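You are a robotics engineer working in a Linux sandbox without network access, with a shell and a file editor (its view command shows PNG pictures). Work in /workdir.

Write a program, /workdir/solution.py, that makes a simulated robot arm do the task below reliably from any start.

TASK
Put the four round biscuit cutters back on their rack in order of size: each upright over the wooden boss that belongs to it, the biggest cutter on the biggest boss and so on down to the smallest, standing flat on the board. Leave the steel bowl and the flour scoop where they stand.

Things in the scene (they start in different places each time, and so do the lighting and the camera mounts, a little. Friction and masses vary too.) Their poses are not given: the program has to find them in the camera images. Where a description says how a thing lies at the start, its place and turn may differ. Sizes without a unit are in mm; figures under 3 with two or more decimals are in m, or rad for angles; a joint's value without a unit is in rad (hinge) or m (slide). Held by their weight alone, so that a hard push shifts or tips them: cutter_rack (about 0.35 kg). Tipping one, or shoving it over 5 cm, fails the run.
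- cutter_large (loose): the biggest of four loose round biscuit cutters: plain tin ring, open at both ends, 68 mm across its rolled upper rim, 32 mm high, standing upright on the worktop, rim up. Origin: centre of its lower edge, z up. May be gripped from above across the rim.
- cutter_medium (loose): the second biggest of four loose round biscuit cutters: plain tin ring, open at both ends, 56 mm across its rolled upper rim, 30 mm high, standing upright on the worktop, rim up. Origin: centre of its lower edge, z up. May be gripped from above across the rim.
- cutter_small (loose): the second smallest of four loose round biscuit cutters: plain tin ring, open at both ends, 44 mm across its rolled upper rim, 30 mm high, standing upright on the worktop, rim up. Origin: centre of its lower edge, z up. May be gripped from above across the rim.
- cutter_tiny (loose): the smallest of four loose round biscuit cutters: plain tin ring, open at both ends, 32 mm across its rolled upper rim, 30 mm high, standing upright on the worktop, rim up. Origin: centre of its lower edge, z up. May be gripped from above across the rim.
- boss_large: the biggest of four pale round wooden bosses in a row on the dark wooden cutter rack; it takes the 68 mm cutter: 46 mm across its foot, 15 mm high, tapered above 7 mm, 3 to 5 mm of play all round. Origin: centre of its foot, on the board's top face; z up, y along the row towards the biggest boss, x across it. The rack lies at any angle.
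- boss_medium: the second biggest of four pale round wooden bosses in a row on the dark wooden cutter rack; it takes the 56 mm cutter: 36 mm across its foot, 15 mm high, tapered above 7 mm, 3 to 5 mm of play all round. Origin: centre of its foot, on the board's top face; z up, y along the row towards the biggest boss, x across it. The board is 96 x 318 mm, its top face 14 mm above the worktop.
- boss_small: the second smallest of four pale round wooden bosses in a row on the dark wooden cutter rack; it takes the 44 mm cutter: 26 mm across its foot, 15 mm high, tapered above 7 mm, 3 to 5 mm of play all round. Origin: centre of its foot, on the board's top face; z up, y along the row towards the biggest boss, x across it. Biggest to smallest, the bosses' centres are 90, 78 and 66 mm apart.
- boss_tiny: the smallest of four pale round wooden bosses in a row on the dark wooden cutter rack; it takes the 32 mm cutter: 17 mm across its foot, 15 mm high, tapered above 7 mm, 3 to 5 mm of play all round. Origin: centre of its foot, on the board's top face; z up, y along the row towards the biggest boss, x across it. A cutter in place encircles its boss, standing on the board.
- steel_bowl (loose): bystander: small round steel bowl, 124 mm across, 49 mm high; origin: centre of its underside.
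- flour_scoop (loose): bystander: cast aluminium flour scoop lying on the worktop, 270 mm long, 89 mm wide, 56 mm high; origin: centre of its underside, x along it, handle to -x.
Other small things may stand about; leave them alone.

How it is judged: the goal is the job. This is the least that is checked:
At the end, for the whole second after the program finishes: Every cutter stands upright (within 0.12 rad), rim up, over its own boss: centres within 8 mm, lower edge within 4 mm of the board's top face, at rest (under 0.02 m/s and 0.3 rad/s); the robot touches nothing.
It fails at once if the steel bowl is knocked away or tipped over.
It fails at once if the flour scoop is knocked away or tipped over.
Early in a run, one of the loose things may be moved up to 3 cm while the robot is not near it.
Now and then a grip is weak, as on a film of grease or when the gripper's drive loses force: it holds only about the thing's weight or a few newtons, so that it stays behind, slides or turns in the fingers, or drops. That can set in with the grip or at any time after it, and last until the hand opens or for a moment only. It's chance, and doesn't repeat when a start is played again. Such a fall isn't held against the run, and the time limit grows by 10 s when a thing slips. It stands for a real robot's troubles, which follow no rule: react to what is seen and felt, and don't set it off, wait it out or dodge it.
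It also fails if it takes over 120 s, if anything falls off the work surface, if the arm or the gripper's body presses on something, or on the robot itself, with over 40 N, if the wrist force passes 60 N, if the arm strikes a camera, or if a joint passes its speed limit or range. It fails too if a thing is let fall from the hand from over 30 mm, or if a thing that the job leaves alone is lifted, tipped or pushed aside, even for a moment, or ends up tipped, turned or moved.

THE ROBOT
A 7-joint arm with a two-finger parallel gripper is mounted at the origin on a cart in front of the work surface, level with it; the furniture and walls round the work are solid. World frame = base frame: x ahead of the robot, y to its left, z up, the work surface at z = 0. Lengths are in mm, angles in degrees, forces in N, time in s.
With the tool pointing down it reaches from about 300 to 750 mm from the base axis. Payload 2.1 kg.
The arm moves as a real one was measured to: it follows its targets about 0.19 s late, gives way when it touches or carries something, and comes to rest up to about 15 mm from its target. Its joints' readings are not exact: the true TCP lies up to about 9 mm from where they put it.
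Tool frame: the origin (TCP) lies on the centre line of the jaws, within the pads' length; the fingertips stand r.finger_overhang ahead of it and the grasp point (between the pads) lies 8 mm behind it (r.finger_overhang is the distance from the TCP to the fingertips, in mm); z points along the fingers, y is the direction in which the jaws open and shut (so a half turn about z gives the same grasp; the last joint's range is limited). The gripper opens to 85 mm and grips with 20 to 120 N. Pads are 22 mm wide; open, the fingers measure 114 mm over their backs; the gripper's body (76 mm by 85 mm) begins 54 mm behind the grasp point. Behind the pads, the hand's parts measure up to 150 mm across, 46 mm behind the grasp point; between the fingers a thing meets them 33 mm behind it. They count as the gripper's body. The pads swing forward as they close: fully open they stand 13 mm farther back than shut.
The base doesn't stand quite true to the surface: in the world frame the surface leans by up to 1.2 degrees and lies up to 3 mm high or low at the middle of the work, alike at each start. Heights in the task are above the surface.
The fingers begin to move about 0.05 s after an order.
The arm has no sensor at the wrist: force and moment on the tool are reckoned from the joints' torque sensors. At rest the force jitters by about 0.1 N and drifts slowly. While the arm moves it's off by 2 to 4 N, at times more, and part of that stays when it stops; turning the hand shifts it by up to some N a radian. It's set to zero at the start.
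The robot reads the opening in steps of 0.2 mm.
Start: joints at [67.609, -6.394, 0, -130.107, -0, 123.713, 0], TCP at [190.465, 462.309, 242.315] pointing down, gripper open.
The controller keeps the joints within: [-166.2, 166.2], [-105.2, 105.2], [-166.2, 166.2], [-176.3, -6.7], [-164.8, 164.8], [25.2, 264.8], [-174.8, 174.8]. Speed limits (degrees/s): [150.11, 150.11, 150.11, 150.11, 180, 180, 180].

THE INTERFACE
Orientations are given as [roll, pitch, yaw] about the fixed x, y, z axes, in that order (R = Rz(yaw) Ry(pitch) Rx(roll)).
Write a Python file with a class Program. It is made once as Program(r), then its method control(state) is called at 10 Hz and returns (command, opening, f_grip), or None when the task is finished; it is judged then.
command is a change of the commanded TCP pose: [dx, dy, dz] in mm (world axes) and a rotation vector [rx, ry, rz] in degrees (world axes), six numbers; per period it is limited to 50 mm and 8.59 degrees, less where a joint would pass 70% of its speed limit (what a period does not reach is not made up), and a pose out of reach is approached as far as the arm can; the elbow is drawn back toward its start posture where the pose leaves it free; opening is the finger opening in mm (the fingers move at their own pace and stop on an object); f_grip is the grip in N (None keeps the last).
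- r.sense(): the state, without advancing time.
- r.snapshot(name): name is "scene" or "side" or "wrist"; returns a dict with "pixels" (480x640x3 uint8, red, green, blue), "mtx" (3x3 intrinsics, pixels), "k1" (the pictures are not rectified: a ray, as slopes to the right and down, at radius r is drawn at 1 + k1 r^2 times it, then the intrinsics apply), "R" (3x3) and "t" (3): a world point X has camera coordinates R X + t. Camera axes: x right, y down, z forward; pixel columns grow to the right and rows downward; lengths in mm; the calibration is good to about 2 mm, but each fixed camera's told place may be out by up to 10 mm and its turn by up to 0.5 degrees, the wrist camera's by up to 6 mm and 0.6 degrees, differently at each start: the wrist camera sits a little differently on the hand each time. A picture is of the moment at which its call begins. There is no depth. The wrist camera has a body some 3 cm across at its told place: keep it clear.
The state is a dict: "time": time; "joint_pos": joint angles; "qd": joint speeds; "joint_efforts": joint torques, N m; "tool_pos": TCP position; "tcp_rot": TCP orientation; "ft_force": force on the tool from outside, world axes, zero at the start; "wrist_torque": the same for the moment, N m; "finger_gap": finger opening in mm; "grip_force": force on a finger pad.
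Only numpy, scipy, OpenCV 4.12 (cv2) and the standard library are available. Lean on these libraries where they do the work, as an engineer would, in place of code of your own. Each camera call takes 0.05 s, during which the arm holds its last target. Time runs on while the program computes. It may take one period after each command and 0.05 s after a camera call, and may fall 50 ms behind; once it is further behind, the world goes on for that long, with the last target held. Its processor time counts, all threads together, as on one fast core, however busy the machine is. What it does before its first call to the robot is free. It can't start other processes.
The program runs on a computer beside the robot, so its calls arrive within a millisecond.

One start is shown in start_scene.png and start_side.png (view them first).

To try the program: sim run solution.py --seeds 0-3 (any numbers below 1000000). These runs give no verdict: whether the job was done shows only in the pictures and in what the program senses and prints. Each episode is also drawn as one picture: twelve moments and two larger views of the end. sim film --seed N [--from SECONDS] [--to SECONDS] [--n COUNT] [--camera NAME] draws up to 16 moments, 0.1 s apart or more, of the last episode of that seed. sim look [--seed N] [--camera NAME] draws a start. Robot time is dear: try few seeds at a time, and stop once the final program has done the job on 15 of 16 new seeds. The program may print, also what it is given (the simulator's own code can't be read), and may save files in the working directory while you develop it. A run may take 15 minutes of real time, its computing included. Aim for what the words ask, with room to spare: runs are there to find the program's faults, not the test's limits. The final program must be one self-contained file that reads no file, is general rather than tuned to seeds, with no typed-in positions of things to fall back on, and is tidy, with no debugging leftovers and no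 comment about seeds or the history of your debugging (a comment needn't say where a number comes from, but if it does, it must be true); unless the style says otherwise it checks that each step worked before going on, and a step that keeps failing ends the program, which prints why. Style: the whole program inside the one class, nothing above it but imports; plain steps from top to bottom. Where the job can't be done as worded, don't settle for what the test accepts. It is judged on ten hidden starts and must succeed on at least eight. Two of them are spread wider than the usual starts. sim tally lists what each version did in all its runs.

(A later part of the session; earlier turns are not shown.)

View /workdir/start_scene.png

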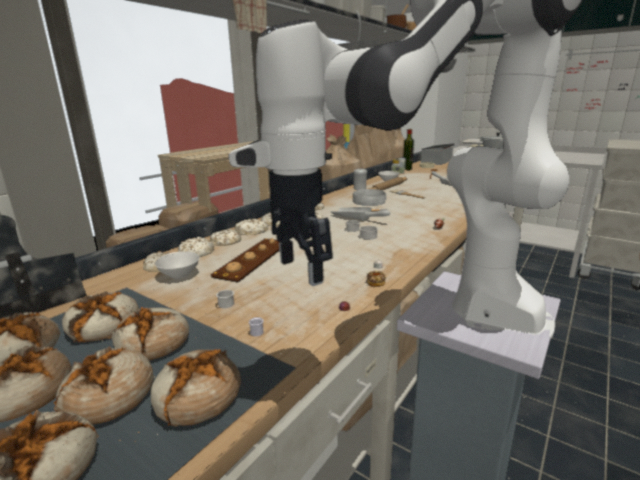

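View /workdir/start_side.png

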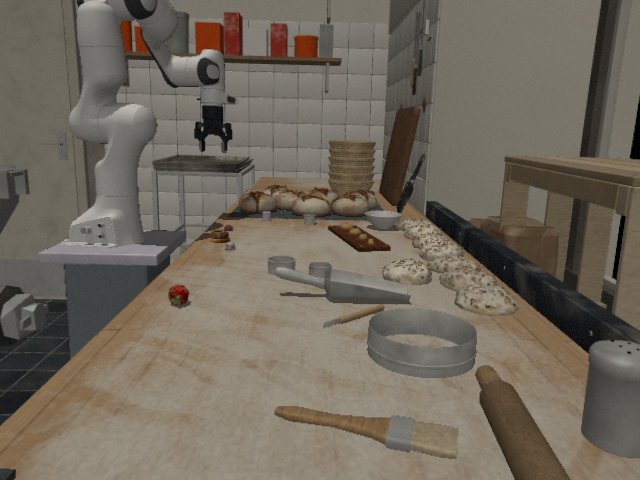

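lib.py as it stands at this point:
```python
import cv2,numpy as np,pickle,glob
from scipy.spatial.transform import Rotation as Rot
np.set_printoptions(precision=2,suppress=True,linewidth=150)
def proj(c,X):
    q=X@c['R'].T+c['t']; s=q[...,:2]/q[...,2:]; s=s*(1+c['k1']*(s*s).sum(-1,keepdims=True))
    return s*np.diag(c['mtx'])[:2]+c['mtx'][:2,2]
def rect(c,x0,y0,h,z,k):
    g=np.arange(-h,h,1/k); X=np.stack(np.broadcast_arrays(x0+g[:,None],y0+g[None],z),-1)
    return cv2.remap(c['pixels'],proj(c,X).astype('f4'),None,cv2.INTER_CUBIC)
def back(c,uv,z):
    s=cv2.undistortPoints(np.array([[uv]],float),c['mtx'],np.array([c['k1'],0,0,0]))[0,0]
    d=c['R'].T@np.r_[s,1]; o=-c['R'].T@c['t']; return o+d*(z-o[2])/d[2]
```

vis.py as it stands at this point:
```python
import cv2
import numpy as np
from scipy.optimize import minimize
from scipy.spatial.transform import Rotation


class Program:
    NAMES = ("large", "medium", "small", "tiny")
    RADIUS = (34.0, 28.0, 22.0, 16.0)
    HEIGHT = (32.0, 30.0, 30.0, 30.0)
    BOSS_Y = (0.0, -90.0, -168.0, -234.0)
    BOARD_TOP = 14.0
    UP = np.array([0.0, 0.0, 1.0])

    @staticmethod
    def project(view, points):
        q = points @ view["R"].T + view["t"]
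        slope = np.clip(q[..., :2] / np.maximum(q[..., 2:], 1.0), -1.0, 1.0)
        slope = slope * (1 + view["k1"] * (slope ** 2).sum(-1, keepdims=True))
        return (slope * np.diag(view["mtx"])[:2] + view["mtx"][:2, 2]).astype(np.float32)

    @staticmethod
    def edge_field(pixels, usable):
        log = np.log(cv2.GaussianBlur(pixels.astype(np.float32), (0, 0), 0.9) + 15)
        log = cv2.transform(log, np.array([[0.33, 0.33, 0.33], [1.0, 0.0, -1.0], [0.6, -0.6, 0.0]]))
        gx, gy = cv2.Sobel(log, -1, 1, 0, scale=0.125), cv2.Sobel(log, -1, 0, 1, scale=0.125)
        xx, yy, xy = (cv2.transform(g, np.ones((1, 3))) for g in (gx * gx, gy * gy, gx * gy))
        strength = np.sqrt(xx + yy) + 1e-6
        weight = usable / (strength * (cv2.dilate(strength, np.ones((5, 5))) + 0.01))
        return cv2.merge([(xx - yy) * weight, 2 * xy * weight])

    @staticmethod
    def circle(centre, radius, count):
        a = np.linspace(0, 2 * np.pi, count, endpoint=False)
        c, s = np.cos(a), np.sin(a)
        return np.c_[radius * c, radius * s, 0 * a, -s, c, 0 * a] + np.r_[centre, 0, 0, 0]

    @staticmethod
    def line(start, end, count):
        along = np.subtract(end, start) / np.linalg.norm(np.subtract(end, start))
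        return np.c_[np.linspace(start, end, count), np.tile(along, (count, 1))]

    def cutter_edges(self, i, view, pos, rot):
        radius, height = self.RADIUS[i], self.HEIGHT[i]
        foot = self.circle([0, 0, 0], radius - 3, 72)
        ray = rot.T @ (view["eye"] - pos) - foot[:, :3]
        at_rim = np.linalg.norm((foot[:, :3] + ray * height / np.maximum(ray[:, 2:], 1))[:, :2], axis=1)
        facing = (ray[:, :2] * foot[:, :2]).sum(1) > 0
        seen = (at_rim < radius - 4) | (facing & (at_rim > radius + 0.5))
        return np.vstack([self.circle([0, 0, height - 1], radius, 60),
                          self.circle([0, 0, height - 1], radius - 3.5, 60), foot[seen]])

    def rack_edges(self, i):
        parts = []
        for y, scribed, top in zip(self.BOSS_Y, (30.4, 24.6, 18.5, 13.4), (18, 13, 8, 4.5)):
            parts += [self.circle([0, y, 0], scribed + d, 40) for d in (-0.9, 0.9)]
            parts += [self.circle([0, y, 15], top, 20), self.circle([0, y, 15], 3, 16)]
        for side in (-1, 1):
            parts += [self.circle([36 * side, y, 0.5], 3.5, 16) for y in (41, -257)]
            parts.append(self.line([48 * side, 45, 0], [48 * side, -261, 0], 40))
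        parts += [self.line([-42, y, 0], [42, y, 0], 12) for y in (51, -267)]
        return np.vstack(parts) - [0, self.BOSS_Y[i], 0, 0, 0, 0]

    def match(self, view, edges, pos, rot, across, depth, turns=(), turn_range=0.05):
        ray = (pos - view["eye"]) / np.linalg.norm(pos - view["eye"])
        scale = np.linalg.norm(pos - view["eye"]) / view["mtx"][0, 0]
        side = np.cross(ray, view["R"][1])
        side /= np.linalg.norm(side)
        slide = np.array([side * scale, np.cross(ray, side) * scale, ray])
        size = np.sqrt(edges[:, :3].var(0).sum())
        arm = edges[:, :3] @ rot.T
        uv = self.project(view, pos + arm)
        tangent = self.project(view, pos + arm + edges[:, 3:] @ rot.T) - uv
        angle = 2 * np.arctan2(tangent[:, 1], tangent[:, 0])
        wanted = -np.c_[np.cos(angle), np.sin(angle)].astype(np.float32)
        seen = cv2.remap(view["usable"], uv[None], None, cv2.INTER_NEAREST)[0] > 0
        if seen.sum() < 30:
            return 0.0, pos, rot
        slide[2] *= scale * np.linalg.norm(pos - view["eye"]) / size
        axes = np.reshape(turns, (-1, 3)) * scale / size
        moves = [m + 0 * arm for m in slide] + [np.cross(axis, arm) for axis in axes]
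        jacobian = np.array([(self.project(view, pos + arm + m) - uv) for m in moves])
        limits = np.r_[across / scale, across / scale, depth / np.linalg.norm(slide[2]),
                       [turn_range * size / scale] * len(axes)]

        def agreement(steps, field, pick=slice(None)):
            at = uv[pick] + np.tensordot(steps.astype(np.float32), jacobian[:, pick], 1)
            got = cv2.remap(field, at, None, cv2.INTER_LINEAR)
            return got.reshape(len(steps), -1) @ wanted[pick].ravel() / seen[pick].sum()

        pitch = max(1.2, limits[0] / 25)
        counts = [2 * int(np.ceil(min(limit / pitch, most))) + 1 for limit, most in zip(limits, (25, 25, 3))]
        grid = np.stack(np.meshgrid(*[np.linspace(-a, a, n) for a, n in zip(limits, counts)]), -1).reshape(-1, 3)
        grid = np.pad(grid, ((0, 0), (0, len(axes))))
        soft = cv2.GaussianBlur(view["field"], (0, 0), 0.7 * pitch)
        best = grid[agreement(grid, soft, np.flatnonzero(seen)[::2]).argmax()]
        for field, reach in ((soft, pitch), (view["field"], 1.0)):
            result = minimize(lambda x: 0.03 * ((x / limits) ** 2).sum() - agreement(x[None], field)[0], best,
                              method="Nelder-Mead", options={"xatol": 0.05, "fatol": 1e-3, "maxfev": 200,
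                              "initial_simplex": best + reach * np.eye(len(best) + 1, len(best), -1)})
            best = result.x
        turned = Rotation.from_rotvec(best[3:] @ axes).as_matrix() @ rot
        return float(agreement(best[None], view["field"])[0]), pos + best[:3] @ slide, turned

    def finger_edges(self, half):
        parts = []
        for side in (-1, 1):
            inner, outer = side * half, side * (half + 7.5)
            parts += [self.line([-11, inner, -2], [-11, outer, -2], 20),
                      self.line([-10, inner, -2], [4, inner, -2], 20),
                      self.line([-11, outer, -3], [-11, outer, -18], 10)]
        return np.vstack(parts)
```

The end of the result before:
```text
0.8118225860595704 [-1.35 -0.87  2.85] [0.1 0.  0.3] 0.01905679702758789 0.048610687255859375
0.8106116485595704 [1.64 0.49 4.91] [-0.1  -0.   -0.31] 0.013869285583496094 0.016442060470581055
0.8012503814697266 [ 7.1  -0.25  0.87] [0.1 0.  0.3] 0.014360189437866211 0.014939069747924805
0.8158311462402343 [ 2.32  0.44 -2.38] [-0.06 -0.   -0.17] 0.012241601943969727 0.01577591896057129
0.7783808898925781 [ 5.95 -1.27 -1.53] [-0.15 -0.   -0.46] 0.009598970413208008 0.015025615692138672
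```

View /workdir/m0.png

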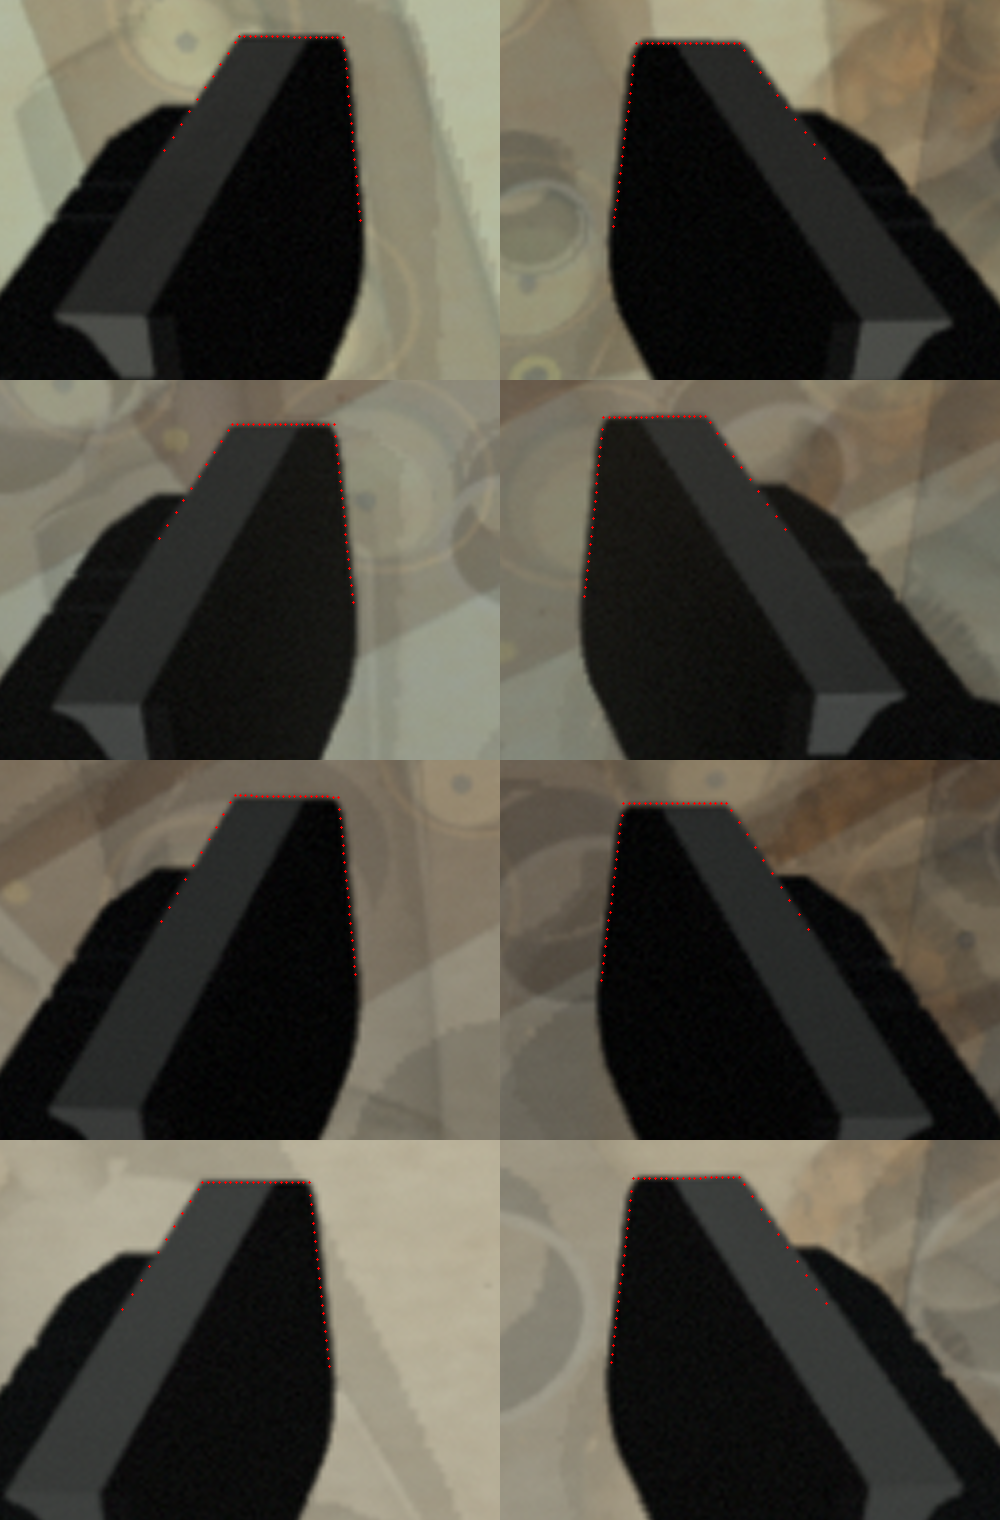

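```bash
cd /workdir; cat >> vis.py <<'E'

    def tip(self, gap):
        return self.overhang - 13 * (gap / 85) ** 2

    def hide(self, view, points):
        hull = cv2.convexHull(self.project(view, points).round().astype(np.int32))
        cv2.fillConvexPoly(view["usable"], hull, 0)
        cv2.polylines(view["usable"], [hull], True, 0, 5)

    def make_view(self, shot, state):
        pos, rot = np.array(state["tool_pos"]), Rotation.from_euler("xyz", state["tcp_rot"], degrees=True).as_matrix()
        cam = self.mount[0] @ rot.T
        view = dict(shot, R=cam, t=self.mount[1] - cam @ pos, pos=pos, rot=rot, usable=np.ones((480, 640), np.float32))
        view["eye"] = -cam.T @ view["t"]
        half, tip = state["finger_gap"] / 2, self.tip(state["finger_gap"])
        for side in (-1, 1):
            for wide, ys, zs in ((11, (half, half + 8), (0, 40)), (14, (half + 2, half + 18), (14, 40)),
                                 (20, (half - 4, 75), (42, 60))):
                box = np.array([[x, side * y, tip - z] for x in (-wide, wide) for y in ys for z in zs])
                self.hide(view, pos + box @ rot.T)
        view["usable"][:3] = view["usable"][-8:] = view["usable"][:, :3] = view["usable"][:, -3:] = 0
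        view["field"] = self.edge_field(view["pixels"], view["usable"])
        return view

    def top_down(self, view, image, height):
        return cv2.remap(image, self.project(view, self.plan + height * self.UP), None, cv2.INTER_LINEAR)

    def find_rack(self, views):
        red = seen = 0
        for view in views:
            rgb = cv2.blur(view["pixels"], (3, 3)).astype(np.float32) + 2
            board = (rgb[..., 0] > 1.35 * rgb[..., 1]) & (rgb[..., 0] > 1.8 * rgb[..., 2])
            red = red + self.top_down(view, board * view["usable"], self.BOARD_TOP)
            seen = seen + self.top_down(view, view["usable"], self.BOARD_TOP)
        mask = cv2.morphologyEx((red > 0.5 * seen + 0.1).astype(np.uint8), cv2.MORPH_CLOSE, np.ones((5, 5)))
        outline = max(cv2.findContours(mask, cv2.RETR_EXTERNAL, cv2.CHAIN_APPROX_SIMPLE)[0], key=cv2.contourArea)
        corners = cv2.boxPoints(cv2.minAreaRect(self.plan[outline[:, 0, 1], outline[:, 0, 0], :2].astype(np.float32)))
        middle = np.r_[corners.mean(0), self.BOARD_TOP]
        row = max(corners[1] - corners[0], corners[2] - corners[1], key=np.linalg.norm)
        print('rack', middle, np.linalg.norm(row))
        fits = []
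        for view in sorted(views, key=lambda v: np.linalg.norm(self.project(v, middle) - [320, 200]))[:3]:
            for sign in (1, -1):
                rot = Rotation.from_euler("z", np.arctan2(-sign * row[0], sign * row[1])).as_matrix()
                fits.append(self.match(view, self.rack_edges(0) + [0, 108, 0, 0, 0, 0], middle, rot, 12, 15, self.UP))
        print([(round(f[0],2),f[1]) for f in fits])
        return max(fits, key=lambda f: f[0])

    def find_cutters(self, views):
        found = []
        for view in views:
            field = self.edge_field(self.top_down(view, view["pixels"], 30),
                                    cv2.erode(self.top_down(view, view["usable"], 30), None))
            for i, radius in enumerate(self.RADIUS):
                y, x = np.mgrid[-25:26, -25:26] * self.CELL
                band = sum(np.exp(-(np.hypot(x, y) - r) ** 2) for r in (radius, radius - 3.5))
                angle = 2 * np.arctan2(y, x)
                score = sum(cv2.filter2D(field[..., k], -1, band * f(angle) / band.sum()) for k, f in enumerate((np.cos, np.sin)))
                for _ in range(2):
                    _, peak, _, at = cv2.minMaxLoc(score)
                    cv2.circle(score, at, 10, 0, -1)
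                    pos = self.plan[at[1], at[0]]
                    if peak > 0.2:
                        s, p, _ = self.match(view, self.cutter_edges(i, view, pos, np.eye(3)), pos, np.eye(3), 3, 15)
                        found.append((i, round(peak,2), round(s,2), p))
        return found
E
cat > t3.py <<'E'
from lib import *
from vis import Program
import time
P=Program(); P.overhang=11; P.CELL=1.5
P.plan=np.stack(np.broadcast_arrays(np.arange(220,820,1.5)[:,None],np.arange(-560,560,1.5)[None],0.),-1).astype('f4')
F=[pickle.load(open(f,'rb'))[1][:5] for f in sorted(glob.glob('d/ex2*'))]
F.append(pickle.load(open(glob.glob('d/ex1*')[0],'rb'))[1][3:])
o=[]
for sh in F:
    st,c=sh[0]; Rt=Rot.from_euler('xyz',st['tcp_rot'],degrees=True).as_matrix()
    v=dict(c); v['t']=c['R']@st['tool_pos']+c['t']; v['R']=c['R']@Rt; v['eye']=-v['R'].T@v['t']
    im=np.mean([c['pixels'] for s,c in sh],0); v['usable']=np.ones((480,640),'f4')
    v['field']=P.edge_field(im,v['usable'])
    s,p,R=P.match(v,P.finger_edges(st['finger_gap']/2),np.zeros(3),np.eye(3),9,7,[v['R'][2]],0.02)
    P.mount=v['R']@R,v['R']@p+v['t']
    V=[P.make_view(c,s) for s,c in sh]
    o.append(V[2]['pixels'][...,::-1]*(.5+.5*V[2]['usable'][...,None]))
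    t=time.time();P.find_rack(V);t1=time.time()
    for f in sorted(P.find_cutters(V),key=lambda f:(f[0],-f[2])): print(*f)
    print(t1-t,time.time()-t1)
cv2.imwrite('m0.png',np.hstack(o[:2]))
E
python3 t3.py
```

View /workdir/m0.png

```text
rack [566.2  119.55  14.  ] 315.36557
[(0.63, array([568.56, 119.66,  13.34])), (0.26, array([568.36, 119.8 ,  11.32])), (0.61, array([566.12, 118.07,   9.85])), (0.24, array([565.82, 118.04,   8.05])), (0.59, array([570.64, 120.87,  15.48])), (0.29, array([570.46, 120.68,  10.01]))]
0 0.51 0.62 [ 452.79 -334.57    0.76]
0 0.51 0.6 [ 449.21 -336.44   -4.56]
0 0.4 0.33 [ 491.64 -256.33   -4.97]
0 0.41 0.31 [ 449.31 -323.31   -9.08]
0 0.35 0.28 [ 501.4  -238.89   -2.4 ]
0 0.26 0.27 [571.48 488.58  -4.71]
0 0.39 0.27 [671.04 142.72  -9.01]
0 0.28 0.24 [673.94 152.73   1.99]
0 0.3 0.24 [663.52 141.38  -8.62]
0 0.24 0.21 [562.29 501.32   3.28]
1 0.49 0.6 [ 493.91 -250.73   -2.54]
1 0.48 0.58 [ 503.01 -248.2    -0.25]
1 0.5 0.58 [ 498.48 -248.9    -0.11]
1 0.53 0.45 [ 444.46 -333.99   -4.76]
1 0.46 0.37 [ 448.17 -323.1     1.98]
1 0.31 0.33 [587.55 128.26  -8.53]
1 0.56 0.33 [664.46 146.93   0.11]
1 0.45 0.33 [584.35 121.71  -8.55]
1 0.47 0.33 [659.67 133.06   1.44]
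1 0.31 0.26 [563.61 484.67   1.72]
2 0.59 0.71 [404.95 297.12   0.34]
2 0.57 0.43 [585.75 124.05  -5.75]
2 0.59 0.42 [665.77 143.42   3.74]
2 0.56 0.41 [571.06 110.89  -2.32]
2 0.45 0.4 [ 493.95 -245.64   -4.98]
2 0.43 0.39 [ 488.11 -252.99   -3.65]
2 0.5 0.36 [663.81 137.72   0.35]
2 0.57 0.35 [577.94 115.04  -0.98]
2 0.4 0.26 [510.77 111.92  -8.15]
2 0.29 0.22 [ 447.75 -339.25    4.45]
3 0.52 0.64 [653.41 298.57  -3.12]
3 0.59 0.51 [506.25 106.93  -1.44]
3 0.62 0.49 [508.85 110.79   1.78]
3 0.6 0.45 [498.9   96.46  -1.06]
3 0.54 0.44 [577.09 117.08  -1.26]
3 0.58 0.43 [580.42 120.46   2.92]
3 0.57 0.42 [504.05 102.61  -2.78]
3 0.59 0.41 [581.82 124.1    3.8 ]
3 0.45 0.28 [ 318.95 -104.03   -2.71]
3 0.27 0.16 [ 338.44 -207.06   -1.15]
0.33836793899536133 1.1426491737365723
rack [562.62 -47.66  14.  ] 314.16885
[(0.57, array([566.  , -47.57,  13.77])), (0.23, array([565.91, -47.51,   8.43])), (0.58, array([563.04, -48.84,   9.82])), (0.18, array([561.48, -48.96,   6.83])), (0.61, array([568.57, -45.53,  16.25])), (0.2, array([568.31, -46.7 ,  11.39]))]
0 0.43 0.63 [ 570.08 -388.87   -1.4 ]
0 0.48 0.55 [ 556.13 -373.59   -3.  ]
0 0.3 0.34 [494.45 214.85  -0.14]
0 0.34 0.33 [ 614.18 -141.65   -6.48]
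0 0.41 0.32 [483.43 207.99  -0.61]
0 0.4 0.26 [ 559.08 -378.18   -9.5 ]
0 0.36 0.25 [ 616.32 -138.21   -9.41]
0 0.37 0.24 [ 540.91 -372.28   -7.03]
0 0.39 0.23 [727.04 247.43   1.68]
0 0.39 0.21 [724.7  238.85   2.03]
1 0.57 0.68 [489.34 219.01  -0.07]
1 0.56 0.68 [486.03 216.52  -0.77]
1 0.54 0.65 [490.71 220.81   4.01]
1 0.56 0.38 [ 603.55 -141.95    4.75]
1 0.38 0.33 [571.73 -65.81 -13.93]
1 0.44 0.33 [ 543.9  -372.4     2.03]
1 0.54 0.32 [ 613.9  -135.85    0.86]
1 0.41 0.26 [480.2  207.47 -10.76]
1 0.33 0.24 [618.24 209.51   1.25]
1 0.36 0.24 [556.38 -77.04   0.74]
2 0.5 0.61 [627.48 208.73   0.75]
2 0.47 0.43 [484.44 224.13   5.14]
2 0.51 0.43 [ 624.47 -144.02   -4.04]
2 0.6 0.42 [ 606.62 -143.82    2.16]
2 0.57 0.39 [578.62 -61.82  -7.99]
2 0.58 0.38 [554.65 -74.08   0.6 ]
2 0.55 0.36 [567.97 -57.72   1.35]
2 0.56 0.35 [559.63 -65.66   2.17]
2 0.41 0.34 [481.26 207.54  -3.9 ]
2 0.35 0.28 [ 545.6  -363.5     3.97]
3 0.58 0.48 [534.31   4.8   -1.21]
3 0.56 0.48 [564.29 -69.37  -1.2 ]
3 0.62 0.45 [528.88  -0.04  -1.4 ]
3 0.57 0.45 [519.83 -12.53   3.21]
3 0.6 0.44 [537.89  13.88   2.5 ]
3 0.61 0.44 [537.62   8.6   -1.12]
3 0.55 0.44 [576.84 -60.14   3.16]
3 0.58 0.42 [573.46 -62.61   1.15]
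3 0.58 0.42 [567.64 -66.03   2.67]
3 0.49 0.35 [506.05  69.16  -2.92]
0.30046916007995605 1.1407983303070068
rack [592.7   53.47  14.  ] 314.32547
[(0.55, array([595.29,  52.81,  11.69])), (0.19, array([595.16,  53.35,   6.76])), (0.56, array([596.85,  54.05,  14.86])), (0.26, array([597.21,  54.11,  10.18])), (0.6, array([591.45,  51.3 ,   9.44])), (0.17, array([585.24,  49.69,  13.03]))]
0 0.4 0.65 [ 640.73 -326.14   -2.17]
0 0.5 0.62 [ 632.35 -328.3    -6.48]
0 0.3 0.3 [652.06 -31.03  -6.34]
0 0.37 0.3 [649.61 -39.65 -13.51]
0 0.35 0.26 [639.03 281.55   1.02]
0 0.35 0.26 [635.82 -44.72   0.03]
0 0.31 0.26 [652.01 -42.09  -3.32]
0 0.33 0.25 [747.32 230.75  -5.08]
0 0.29 0.19 [ 611.74 -343.44   -7.23]
0 0.27 0.18 [506.29 151.55  -2.85]
1 0.52 0.65 [649.14 285.8    1.91]
1 0.51 0.65 [652.64 309.24  -1.99]
1 0.58 0.4 [638.15 -40.98   0.04]
1 0.59 0.39 [642.49 -33.64   2.44]
1 0.42 0.31 [607.4   42.01 -10.36]
1 0.45 0.3 [607.71  46.2   -7.39]
1 0.39 0.28 [ 469.45 -345.27    0.76]
1 0.38 0.27 [ 605.29 -325.65    9.56]
1 0.36 0.26 [ 465.92 -356.88   -3.52]
1 0.37 0.23 [634.93 285.62  -0.19]
2 0.5 0.64 [ 475.3  -349.27    0.33]
2 0.48 0.57 [ 470.55 -350.75   -1.07]
2 0.57 0.42 [606.35  40.44  -5.68]
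2 0.58 0.41 [645.2  -36.52   3.23]
2 0.58 0.41 [598.7   35.43   0.83]
2 0.56 0.41 [639.38 -40.59   5.27]
2 0.58 0.4 [607.38  43.34  -2.41]
2 0.41 0.32 [ 613.17 -334.93    3.19]
2 0.42 0.31 [562.41 107.31  -9.53]
2 0.43 0.3 [561.35 108.21  -4.27]
3 0.62 0.71 [470.1  304.72   2.87]
3 0.59 0.67 [472.37 307.2    4.04]
3 0.59 0.46 [561.04 105.96   1.32]
3 0.6 0.44 [563.88 110.05   0.75]
3 0.55 0.43 [602.07  37.58   3.51]
3 0.59 0.42 [554.62  99.51   5.03]
3 0.39 0.37 [ 464.44 -348.12    1.07]
3 0.53 0.36 [550.5   92.74  -0.53]
3 0.44 0.34 [323.67 -95.29  -3.45]
3 0.36 0.23 [ 320.83 -106.25    0.95]
0.27846384048461914 1.0587997436523438
rack [474.61  13.99  14.  ] 317.03738
[(0.23, array([476.14,  13.57,  11.54])), (0.52, array([476.45,  13.61,  13.46])), (0.22, array([478.9 ,  15.33,  14.33])), (0.57, array([478.79,  15.75,  16.47])), (0.2, array([472.38,  11.82,   7.09])), (0.54, array([473.8 ,  12.43,   9.6 ]))]
0 0.29 0.63 [643.41 270.31   4.6 ]
0 0.53 0.62 [651.34 279.64   5.42]
0 0.52 0.59 [649.85 277.16   1.84]
0 0.35 0.41 [422.74 109.79 -17.15]
0 0.43 0.31 [328.48 352.99 -10.03]
0 0.4 0.25 [638.59 279.8   -6.83]
0 0.3 0.22 [416.67 101.71  -6.35]
0 0.27 0.2 [ 421.32 -206.14    3.66]
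0 0.23 0.19 [490.79 -30.02  -0.81]
0 0.27 0.16 [ 469.27 -201.23   -0.54]
1 0.55 0.7 [329.02 357.58  -0.86]
1 0.59 0.69 [327.34 356.36  -2.11]
1 0.43 0.42 [422.84 109.52   9.89]
1 0.5 0.4 [419.19 101.85  -1.28]
1 0.5 0.34 [429.66 117.23  -3.19]
1 0.5 0.33 [418.3   92.59   7.87]
1 0.33 0.29 [463.94  27.98 -12.89]
1 0.32 0.24 [ 422.67 -208.78   -4.06]
1 0.3 0.24 [ 417.94 -221.63   -3.79]
1 0.25 0.19 [ 540.18 -106.4     1.82]
2 0.47 0.58 [ 421.56 -210.89    5.47]
2 0.53 0.57 [ 415.44 -215.29   -4.17]
2 0.66 0.49 [423.54 107.72  -4.29]
2 0.61 0.43 [429.05 108.98  -3.36]
2 0.51 0.42 [466.52  29.42  -6.56]
2 0.5 0.41 [423.31 111.34   6.99]
2 0.61 0.41 [417.75  97.6    3.28]
2 0.53 0.4 [471.5   33.46  -4.57]
2 0.51 0.32 [462.47  18.71  -1.45]
2 0.31 0.25 [ 534.76 -324.26   -2.78]
3 0.52 0.61 [ 541.34 -322.2    -3.35]
3 0.62 0.5 [470.42  31.09  -0.6 ]
3 0.55 0.46 [499.14 -42.75  -0.62]
3 0.56 0.45 [492.43 -51.77   2.37]
3 0.57 0.42 [470.83  34.76   5.16]
3 0.56 0.42 [505.42 -33.88   1.04]
3 0.43 0.41 [463.97  28.65   8.5 ]
3 0.57 0.39 [464.16  27.47  -2.44]
3 0.46 0.29 [533.78 -95.84  -3.92]
3 0.35 0.28 [320.59 357.24   3.38]
0.37949371337890625 1.3730754852294922
rack [564.35 -89.97  14.  ] 315.22778
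[(0.6, array([567.69, -89.79,  15.02])), (0.18, array([567.99, -90.37,  14.62])), (0.62, array([564.51, -91.72,   7.78])), (0.16, array([559.37, -92.16,  11.33])), (0.6, array([572.17, -87.96,  16.02])), (0.27, array([573.1 , -88.08,  13.54]))]
0 0.59 0.75 [551.57 291.18   5.82]
0 0.6 0.75 [550.11 288.78   2.75]
0 0.35 0.32 [ 574.14 -199.59  -15.27]
0 0.32 0.31 [ 578.71 -195.9   -11.04]
0 0.41 0.28 [542.13 280.95 -13.42]
0 0.24 0.28 [531.35 265.36  -0.59]
0 0.42 0.25 [540.58 284.99  -8.98]
0 0.29 0.22 [ 493.56 -381.09   -4.31]
1 0.43 0.58 [ 492.82 -385.22    2.19]
1 0.34 0.38 [557.63 288.2    2.7 ]
1 0.33 0.37 [556.45 293.7    8.9 ]
1 0.57 0.35 [ 558.77 -199.63    4.01]
1 0.45 0.3 [ 566.87 -191.19    5.51]
1 0.39 0.29 [542.21 278.29  -2.34]
1 0.4 0.28 [ 570.56 -108.91  -12.96]
1 0.36 0.22 [537.38 282.64   5.5 ]
2 0.59 0.41 [ 565.24 -200.48    2.36]
2 0.58 0.4 [ 552.54 -118.14    7.56]
2 0.57 0.38 [ 567.44 -106.01   -5.05]
2 0.39 0.3 [539.12 277.8   11.08]
2 0.46 0.29 [ 570.11 -190.45    2.02]
2 0.41 0.28 [538.84 285.11  10.6 ]
2 0.25 0.2 [396.08 243.22  -7.41]
2 0.31 0.18 [513.02 377.85   3.81]
3 0.51 0.63 [394.2  244.71   1.94]
3 0.53 0.6 [392.79 242.64   0.86]
3 0.65 0.51 [557.85 -29.38  -1.23]
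3 0.6 0.45 [547.67 -41.11   0.09]
3 0.54 0.45 [ 559.82 -112.85    4.04]
3 0.51 0.33 [554.46  40.12  -1.16]
3 0.53 0.33 [552.18  36.33  -7.73]
3 0.29 0.23 [551.57 285.19   2.44]
0.33144474029541016 1.2065908908843994
[ WARN:0@8.183] global loadsave.cpp:1063 imwrite_ Unsupported depth image for selected encoder is fallbacked to CV_8U.
```

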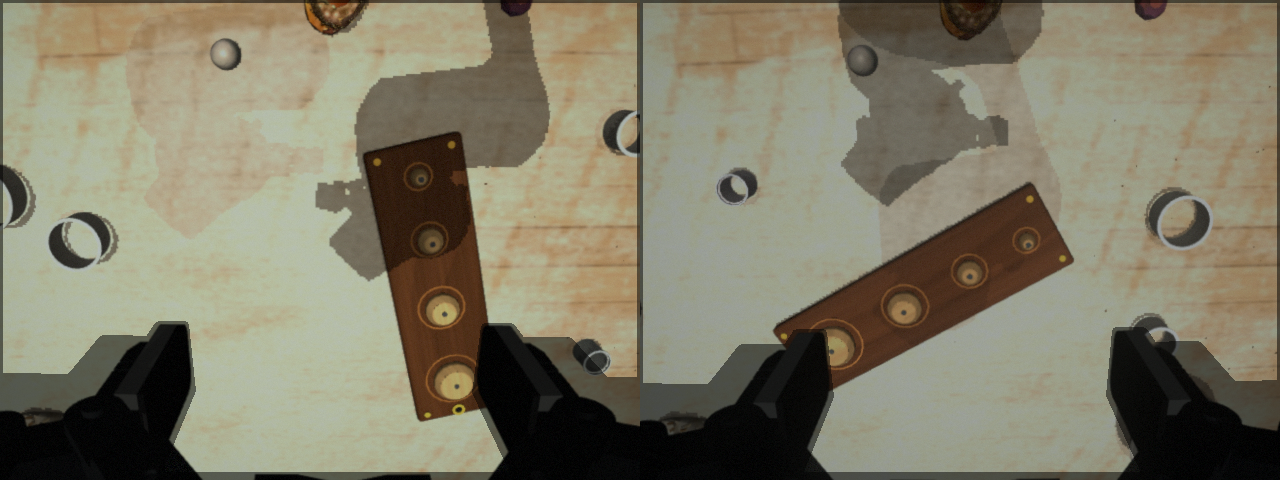

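```bash
cd /workdir; cat > head.py <<'E'
import cv2
import numpy as np
from scipy.optimize import minimize
from scipy.spatial.transform import Rotation


class Program:
    """Puts four biscuit cutters over their bosses, guided by the wrist camera. Units: mm, degrees, N."""

    NAMES = ("large", "medium", "small", "tiny")
    RADIUS = (34.0, 28.0, 22.0, 16.0)
    HEIGHT = (32.0, 30.0, 30.0, 30.0)
    BOSS_Y = (0.0, -90.0, -168.0, -234.0)
    BOARD_TOP = 14.0
    UP = np.array([0.0, 0.0, 1.0])
    CELL = 1.5
    GRIP = 40.0
    LOOK = 90.0
    CARRY = 66.0
    TIP_CLEARANCE = 10.0
    GOOD_MATCH = 0.48

    def __init__(self, r):
        self.r = r
        self.overhang = r.finger_overhang
        xs, ys = np.arange(220, 820, self.CELL), np.arange(-560, 560, self.CELL)
        self.plan = np.stack(np.broadcast_arrays(xs[:, None], ys[None], 0.0), -1).astype(np.float32)
        self.opening = 85.0
        self.held = None
        self.steps = self.job()

    def control(self, state):
        self.state = state
        try:
            return next(self.steps, None)
        except RuntimeError as reason:
            print("Stopped:", reason)
            return None

    def log(self, *a):
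        pass

    # ---------------------------------------------------------------- the job

    def job(self):
        self.start_motion()
        yield from self.survey()
        order = sorted(range(4), key=lambda i: -self.boss(i) @ self.hand(self.rack_yaw())[:, 0])
        for i in order:
            for attempt in range(4):
                if (yield from self.pick(i)) and (yield from self.place(i)) and (yield from self.check(i)):
                    break
                yield from self.search(i)
            else:
                raise RuntimeError(f"the {self.NAMES[i]} cutter would not go on its boss")
        print("All four cutters are on their bosses.")

    def survey(self):
        shots = []
        for y in np.linspace(360, -390, 7):
            yield from self.move([425, y, 380], 0, speed=400)
            shots.append((self.r.sense(), self.r.snapshot("wrist")))
        self.calibrate(shots)
        views = [self.make_view(*shot) for shot in shots]
        self.find_rack(views)
        self.map_obstacles(views)
        self.cutters = self.find_cutters(views, range(4))
        if len(self.cutters) < 4:
            raise RuntimeError("not all found")

    def search(self, i):
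        raise RuntimeError("lost")
        yield

    def pick(self, i):
        pos, rot = self.cutters[i]
        for shift in ([0, 0], [0, 0], [30, 35], [30, -35]):
            yaw = self.grasp_yaw(i, pos)
            yield from self.move(pos + self.hand(yaw) @ [*shift, -self.LOOK], yaw, speed=400)
            yield from self.wait(3)
            view = self.look()
            score, seen, _ = self.match_cutter(view, i, pos, rot, 45, 18)
            self.log("look", i, score, seen, seen - pos, yaw)
            moved = np.linalg.norm((seen - pos)[:2])
            if score > self.GOOD_MATCH:
                pos = seen
                self.cutters[i] = pos, rot
                if moved < 15:
                    break
        if score <= self.GOOD_MATCH:
            return False
        width = 2 * self.RADIUS[i]
        self.opening = min(85.0, width + 22)
        grasp = pos + self.UP * (self.TIP_CLEARANCE + self.tip(width))
        yield from self.move(grasp + 30 * self.UP, yaw, speed=120)
        yield from self.settle(2.0)
        if (yield from self.move(grasp, yaw, speed=60, guard=10)):
            yield from self.move(grasp + 60 * self.UP, yaw)
            return False
        yield from self.settle(2.0, 5)
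        self.opening = 0.0
        for _ in range(15):
            gap = self.state["finger_gap"]
            yield from self.wait(1)
            self.log("close", gap, self.state["grip_force"])
            if gap < width + 3 and abs(gap - self.state["finger_gap"]) < 0.5:
                break
        tcp, hand = self.pose(self.state)
        self.in_hand = hand.T @ (pos - tcp) * [1, 0, 1], hand.T @ rot
        self.log("gripped", hand.T @ (pos - tcp))
        self.held = i
        yield from self.move(grasp + (self.CARRY - pos[2]) * self.UP, yaw, speed=150)
        return self.held is not None

    def place(self, i):
        yaw = self.rack_yaw()
        hand = self.hand(yaw)
        over = self.boss(i) - hand @ self.in_hand[0]
        yield from self.move(over + (self.CARRY - self.BOARD_TOP) * self.UP, yaw, speed=250)
        for attempt in range(3):
            yield from self.move(over + 36 * self.UP, yaw, speed=100)
            yield from self.wait(2)
            if self.held is None:
                return False
            view = self.look()
            pos, rot = view["pos"] + view["rot"] @ self.in_hand[0], view["rot"] @ self.in_hand[1]
            score, seen, turned = self.match_cutter(view, i, pos, rot, 8, 10, view["rot"][:, 1], 0.15)
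            self.log("held", score, view["rot"].T @ (seen - view["pos"]), Rotation.from_matrix(turned @ rot.T).as_rotvec(degrees=True) @ view["rot"])
            if score > 0.4:
                pos, rot = seen, turned
                self.in_hand = view["rot"].T @ (pos - view["pos"]), view["rot"].T @ rot
            self.hide_cutter(view, i, pos, rot)
            self.match_rack(view, i)
            over = self.boss(i) - hand @ self.in_hand[0]
            yield from self.move(over + 20 * self.UP, yaw, speed=80)
            yield from self.settle(1.0)
            touched = yield from self.move(over - 2 * self.UP, yaw, speed=30, guard=6)
            tcp, now = self.pose(self.state)
            gap = tcp + now @ self.in_hand[0] - self.boss(i)
            self.log("down", touched, gap)
            if self.held is None:
                return False
            if gap[2] < 6:
                break
        else:
            raise RuntimeError("jam")
        self.held = None
        self.opening = min(85.0, 2 * self.RADIUS[i] + 16)
        yield from self.wait(4)
        yield from self.move(self.boss(i) + self.LOOK * self.UP, yaw, speed=150)
        return True

    def check(self, i):
        self.opening = 85.0
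        yield from self.wait(3)
        view = self.look()
        score, pos, rot = self.match_cutter(view, i, self.boss(i), np.eye(3), 12, 12, np.eye(3)[:2], 0.15)
        self.hide_cutter(view, i, pos, rot)
        self.match_rack(view, i)
        offset, tilt = pos - self.boss(i), np.arccos(min(1, rot[2, 2]))
        self.log("check", score, offset, tilt)
        self.cutters[i] = pos, rot
        return score > 0.35 and np.hypot(*offset[:2]) < 7 and offset[2] < 7 and tilt < 0.12

    # ---------------------------------------------------------------- planning

    def boss(self, i):
        return self.rack[0] + self.rack[1][:, 1] * self.BOSS_Y[i]

    def rack_yaw(self):
        row, outward = self.rack[1][:, 1], self.boss(1)
        row = row * np.sign(row @ outward)
        return np.degrees(np.arctan2(row[1], row[0]))

    def grasp_yaw(self, i, pos):
        others = [self.circle(p, self.RADIUS[k], 400)[:, :2] for k, (p, _) in self.cutters.items() if k != i]
        clutter = self.obstacles[np.linalg.norm(self.obstacles - pos[:2], axis=1) > self.RADIUS[i] + 18]
        points = np.vstack([clutter] + others) - pos[:2]
        points = points[np.linalg.norm(points, axis=1) < 150]

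        def cost(yaw):
            across, along = np.abs(points @ self.hand(yaw)[:2, :2]).T
            clearance = np.hypot(np.maximum(across - 14, 0), np.maximum(along - self.RADIUS[i] - 30, 0))
            return np.exp(-clearance / 8).sum() + abs(yaw - self.rack_yaw()) / 20

        return min(np.degrees(np.arctan2(pos[1], pos[0])) + np.arange(-90, 91, 10), key=cost)

    # ---------------------------------------------------------------- motion

    @staticmethod
    def hand(yaw, lean=(0, 0, 0)):
        return (Rotation.from_rotvec(lean, degrees=True) * Rotation.from_euler("xz", [180, yaw], degrees=True)).as_matrix()

    @staticmethod
    def pose(state):
        return np.array(state["tool_pos"]), Rotation.from_euler("xyz", state["tcp_rot"], degrees=True).as_matrix()

    @staticmethod
    def turn(start, end):
        return Rotation.from_matrix(end @ start.T).as_rotvec(degrees=True)

    def start_motion(self):
        self.sent = self.pose(self.state)
        self.path = [np.r_[self.sent[0], self.state["tcp_rot"][2], 0, 0, 0]] * 4
        self.trim = np.zeros(6)

    def tick(self, goal):
        pos, rot = self.pose(self.state)
        due = self.path[-3]
        if np.abs(np.diff(self.path[-4:], axis=0)).max() < 9:
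            error = np.r_[due[:3] - pos, self.turn(rot, self.hand(due[3], due[4:]))]
            self.trim += 0.25 * error
            self.trim = np.clip(self.trim, -np.array([20, 20, 20, 3, 3, 3]), [20, 20, 20, 3, 3, 3])
        else:
            self.trim *= 0.8
        self.path.append(goal)
        target = (goal[:3] + self.trim[:3],
                  Rotation.from_rotvec(self.trim[3:], degrees=True).as_matrix() @ self.hand(goal[3], goal[4:]))
        command = np.r_[target[0] - self.sent[0], self.turn(self.sent[1], target[1])]
        self.sent = target
        yield command, self.opening, self.GRIP
        if self.held is not None and self.state["finger_gap"] < 2 * self.RADIUS[self.held] - 10:
            self.log("LOST", self.state["tool_pos"])
            self.held = None

    def wait(self, periods):
        for _ in range(periods):
            yield from self.tick(self.path[-1])

    def settle(self, tolerance, periods=12):
        for _ in range(periods):
            before = self.state["tool_pos"]
            yield from self.wait(1)
            error = (self.state["tool_pos"] - self.path[-1][:3]) * [1, 1, 0.5]
            if max(np.linalg.norm(error), np.linalg.norm(self.state["tool_pos"] - before)) < tolerance:
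                return

    def move(self, pos, yaw, lean=(0, 0, 0), speed=200, guard=None):
        start, end = self.path[-1], np.r_[pos, yaw, lean]
        seconds = max(np.linalg.norm((end - start)[:3]) / speed, np.linalg.norm((end - start)[3:]) / 75)
        ramp = 1 if guard else 3
        cruise = max(ramp, int(np.ceil(10 * seconds)))
        shares = np.cumsum(np.convolve(np.ones(cruise), np.ones(ramp))) / (cruise * ramp)
        force = self.state["ft_force"][2]
        for share in np.r_[shares, [1.0] * (3 if guard else 0)]:
            yield from self.tick(start + share * (end - start))
            if guard and self.state["ft_force"][2] - force > guard:
                here = self.path[-1].copy()
                here[2] = self.state["tool_pos"][2]
                self.path += [here] * 4
                return True
        return False

    # ---------------------------------------------------------------- vision

    def look(self):
        return self.make_view(self.r.sense(), self.r.snapshot("wrist"))

    def calibrate(self, shots):
        state, shot = shots[-1]
        pos, rot = self.pose(state)
        view = dict(shot, R=shot["R"] @ rot, t=shot["R"] @ pos + shot["t"], usable=np.ones((480, 640), np.float32))
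        view["eye"] = -view["R"].T @ view["t"]
        view["field"] = self.edge_field(np.mean([s["pixels"] for _, s in shots], 0), view["usable"])
        score, pos, rot = self.match(view, self.finger_edges(state["finger_gap"] / 2), np.zeros(3), np.eye(3),
                                     10, 8, view["R"][2], 0.02)
        self.log("mount", score, pos)
        if score < self.GOOD_MATCH:
            raise RuntimeError("the wrist camera does not show the fingers where they should be")
        self.mount = view["R"] @ rot, view["R"] @ pos + view["t"]

    def match_cutter(self, view, i, pos, rot, across, depth, turns=(), turn_range=0.05):
        middle = rot[:, 2] * self.HEIGHT[i] * 0.7
        centred = [0, 0, self.HEIGHT[i] * 0.7, 0, 0, 0]
        score, pos, rot = self.match(view, self.cutter_edges(i, view, pos, rot) - centred, pos + middle, rot, across, depth)
        pos = pos - middle
        score, pos, rot = self.match(view, self.cutter_edges(i, view, pos, rot) - centred, pos + middle, rot, 2, depth,
                                     turns, turn_range)
        pos = pos - rot[:, 2] * self.HEIGHT[i] * 0.7
        self.log("fit", view, self.cutter_edges(i, view, pos, rot), pos, rot)
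        return score, pos, rot

    def hide_cutter(self, view, i, pos, rot):
        outline = np.vstack([self.circle([0, 0, z], self.RADIUS[i], 24) for z in (0, self.HEIGHT[i])])
        self.hide(view, pos + outline[:, :3] @ rot.T)
        view["field"] *= view["usable"][..., None]

    def match_rack(self, view, i):
        for k, (pos, rot) in self.cutters.items():
            if k != i:
                self.hide_cutter(view, k, pos, rot)
        score, pos, rot = self.match(view, self.rack_edges(i), self.boss(i), self.rack[1], 12, 12, self.UP, 0.03)
        score, pos, rot = self.match(view, self.rack_edges(i), pos, rot, 3, 8, self.UP, 0.03)
        self.log("fit", view, self.rack_edges(i), pos, rot)
        self.log("rack", score, pos, pos - self.boss(i))
        if score > 0.3:
            self.rack = pos - rot[:, 1] * self.BOSS_Y[i], rot

    def map_obstacles(self, views):
        votes = seen = 0
        for view in views:
            grey = np.log(cv2.GaussianBlur(view["pixels"][..., 1], (0, 0), 1) + np.float32(15))
            steps = cv2.morphologyEx(grey, cv2.MORPH_GRADIENT, np.ones((5, 5))) > 0.17
            votes = votes + self.top_down(view, cv2.dilate(steps * view["usable"], np.ones((7, 7))) * view["usable"], 20)
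            seen = seen + self.top_down(view, view["usable"], 20)
        self.obstacles = self.plan[votes > 0.6 * seen + 0.1][:, :2]

    def on_rack(self, points, margin):
        local = np.abs((points - self.rack[0]) @ self.rack[1] + [0, 108, 0])
        return (local[..., 0] < 48 + margin) & (local[..., 1] < 159 + margin)

    def find_cutters(self, views, sizes):
        y, x = np.mgrid[-25:26, -25:26] * self.CELL
        angle = 2 * np.arctan2(y, x)
        free = ~self.on_rack(self.plan, 5)
        candidates = []
        for view in views:
            usable = cv2.erode(self.top_down(view, view["usable"], 30), None)
            left, top, width, height = cv2.boundingRect((usable > 0).astype(np.uint8))
            part = np.s_[top:top + height, left:left + width]
            field = self.edge_field(self.top_down(view, view["pixels"], 30)[part], usable[part])
            for i in sizes:
                band = sum(np.exp(-(np.hypot(x, y) - r) ** 2) for r in (self.RADIUS[i], self.RADIUS[i] - 3.5))
                rim = sum(cv2.filter2D(field[..., k], -1, band * wave(angle) / band.sum())
                          for k, wave in enumerate((np.cos, np.sin))) * free[part]
                for _ in range(2):
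                    _, peak, _, at = cv2.minMaxLoc(rim)
                    cv2.circle(rim, at, 10, 0, -1)
                    pos = self.plan[part][at[1], at[0]]
                    if peak > 0.33:
                        edges = self.cutter_edges(i, view, pos, np.eye(3))
                        candidates.append((i, *self.match(view, edges, pos, np.eye(3), 3, 15)))
        found = {}
        for i, score, pos, rot in sorted(candidates, key=lambda c: -c[1]):
            if score > self.GOOD_MATCH and i not in found and all(np.linalg.norm(pos - p) > 30 for p, _ in found.values()):
                found[i] = pos, rot
                self.log("found", i, score, pos)
        return found

E
python3 - <<'E'
v=open('vis.py').read()
v=v[v.index('    @staticmethod\n    def project'):v.index('    def find_cutters')]
v=v.replace("def make_view(self, shot, state)","def make_view(self, state, shot)").replace('''np.array(state["tool_pos"]), Rotation.from_euler("xyz", state["tcp_rot"], degrees=True).as_matrix()''','self.pose(state)')
v=v.replace("        print('rack', middle, np.linalg.norm(row))\n","").replace('''        print([(round(f[0],2),f[1]) for f in fits])
        return max(fits, key=lambda f: f[0])
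''','''        score, pos, rot = max(fits, key=lambda fit: fit[0])
        self.log("rack0", score, pos)
        if score < 0.35:
            raise RuntimeError("the rack is not to be seen")
        self.rack = pos + 108 * rot[:, 1], rot
''').replace("[320, 200]))[:3]","[320, 200]))[:2]")
open('solution.py','w').write(open('head.py').read()+v.rstrip()+'\n')
E
cat > wrap.py <<'E'

import pickle, time
Base = Program
class Program(Base):
    def __init__(s, r):
        s.tr=[]; s.fits=[]; s.raw=[]
        Base.__init__(s, r)
    def make_view(s, st, shot):
        s.raw.append((st,shot)); return Base.make_view(s, st, shot)
    def log(s,*a):
        if a[0]=='fit':
            v,E,p,R=a[1:]; s.fits.append((len(s.raw)-1,s.project(v,p+E[:,:3]@R.T),p,R)); return
        if a[0]=='close': return
        print('%.1f'%s.state['time'],*[np.round(x,2 if np.ndim(x)==0 else 1) if isinstance(x,(float,np.ndarray,np.floating)) else x for x in a])
    def control(s, st):
        np.set_printoptions(suppress=True)
        try: c=Base.control(s, st)
        except Exception:
            import traceback; print(traceback.format_exc()); c=None
        s.tr.append((st,s.path[-1],s.trim.copy(),s.opening,s.held))
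        if c is None or st['time']>117:
            name='d/r_%d.pkl'%(time.time()*10%1e6); print(name)
            pickle.dump(dict(tr=s.tr,fits=s.fits,raw=s.raw,mount=getattr(s,'mount',None),obst=getattr(s,'obstacles',None),rack=getattr(s,'rack',None)),open(name,'wb'))
            return None
        return c
E
cat > show.py <<'E'
from lib import *
import sys
D=pickle.load(open(sys.argv[1],'rb')); I={}
for k,uv,p,R in D['fits']:
    im=I.setdefault(k,D['raw'][k][1]['pixels'][...,::-1].copy())
    for u in uv: cv2.circle(im,tuple((u*16).round().astype(int)),12,(0,0,255) if len(uv)<300 else (255,255,0),-1,cv2.LINE_AA,4)
I=[I[k] for k in sorted(I)]
if len(sys.argv)>2: I=I[int(sys.argv[2]):]
I=I[:12]
while len(I)%3: I.append(0*I[0])
cv2.imwrite('m0.png',np.vstack([np.hstack(I[k:k+3]) for k in range(0,len(I),3)]))
E
cat solution.py wrap.py > dev.py; sim run dev.py --seeds 3
```

```text
seed 3: ran (32.86 s, 1.46 s of it while the program computed)
  peaks (forces smoothed over 0.04 s; joint_speed as a share of its limit): {'wrist_N': 6.99, 'joint_speed': 0.41}
  printed:
    5.1 mount 0.81 [ 2.3  0.4 -2.4]
    5.1 rack0 0.55 [475.   12.6  10.5]
    5.1 found 1 0.75 [329.6 358.3  -1.1]
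    5.1 found 0 0.62 [651.2 280.9   7.6]
    5.1 found 3 0.61 [ 543.1 -321.5   -1. ]
    5.1 found 2 0.61 [ 419.7 -213.     3.6]
    8.0 look 3 0.49 [ 541.5 -312.8   -1.3] [-1.6  8.7 -0.3] -60.62
    10.8 gripped [-1.8  0.9 19. ]
    13.3 held 0.48 [-4.1  0.5 16.8] [-0.  1.  0.]
    13.3 rack 0.55 [533.5 -88.8  10.2] [-3.   8.5 -0.3]
    15.7 down True [ 0.9 -0.1  5.7]
    17.1 rack 0.58 [534.7 -89.7   7.6] [ 1.2 -0.8 -2.5]
    17.1 check 0.59 [ 0.9 -1.6  6.4] 0.02
    18.2 look 2 0.59 [ 416.5 -205.3   -0.8] [-3.2  7.7 -4.4] -56.91
    20.9 gripped [-2.4  1.5 16. ]
    23.3 held 0.69 [-5.   0.3 13.8] [-0.  -1.8  0. ]
    23.3 rack 0.55 [501.9 -30.3   8.2] [0.2 2.2 0.6]
    25.1 down True [ 0.8 -0.4  6.5]
    25.8 held 0.7 [-5.   0.2 13.8] [-0. -0.  0.]
    25.8 rack 0.52 [502.4 -30.5   8.1] [ 0.5 -0.2 -0.2]
    28.2 down True [0.4 0.1 6.7]
    28.9 held 0.7 [-5.   0.2 13.7] [0. 0. 0.]
    28.9 rack 0.53 [504.1 -31.    8. ] [ 1.7 -0.5 -0.1]
    31.6 down True [ 2.2 -0.   6.8]
    Stopped: jam
    d/r_196860.pkl
seed 3 drawn, picture: /workdir/pics/film_6_3.png
1 run
```

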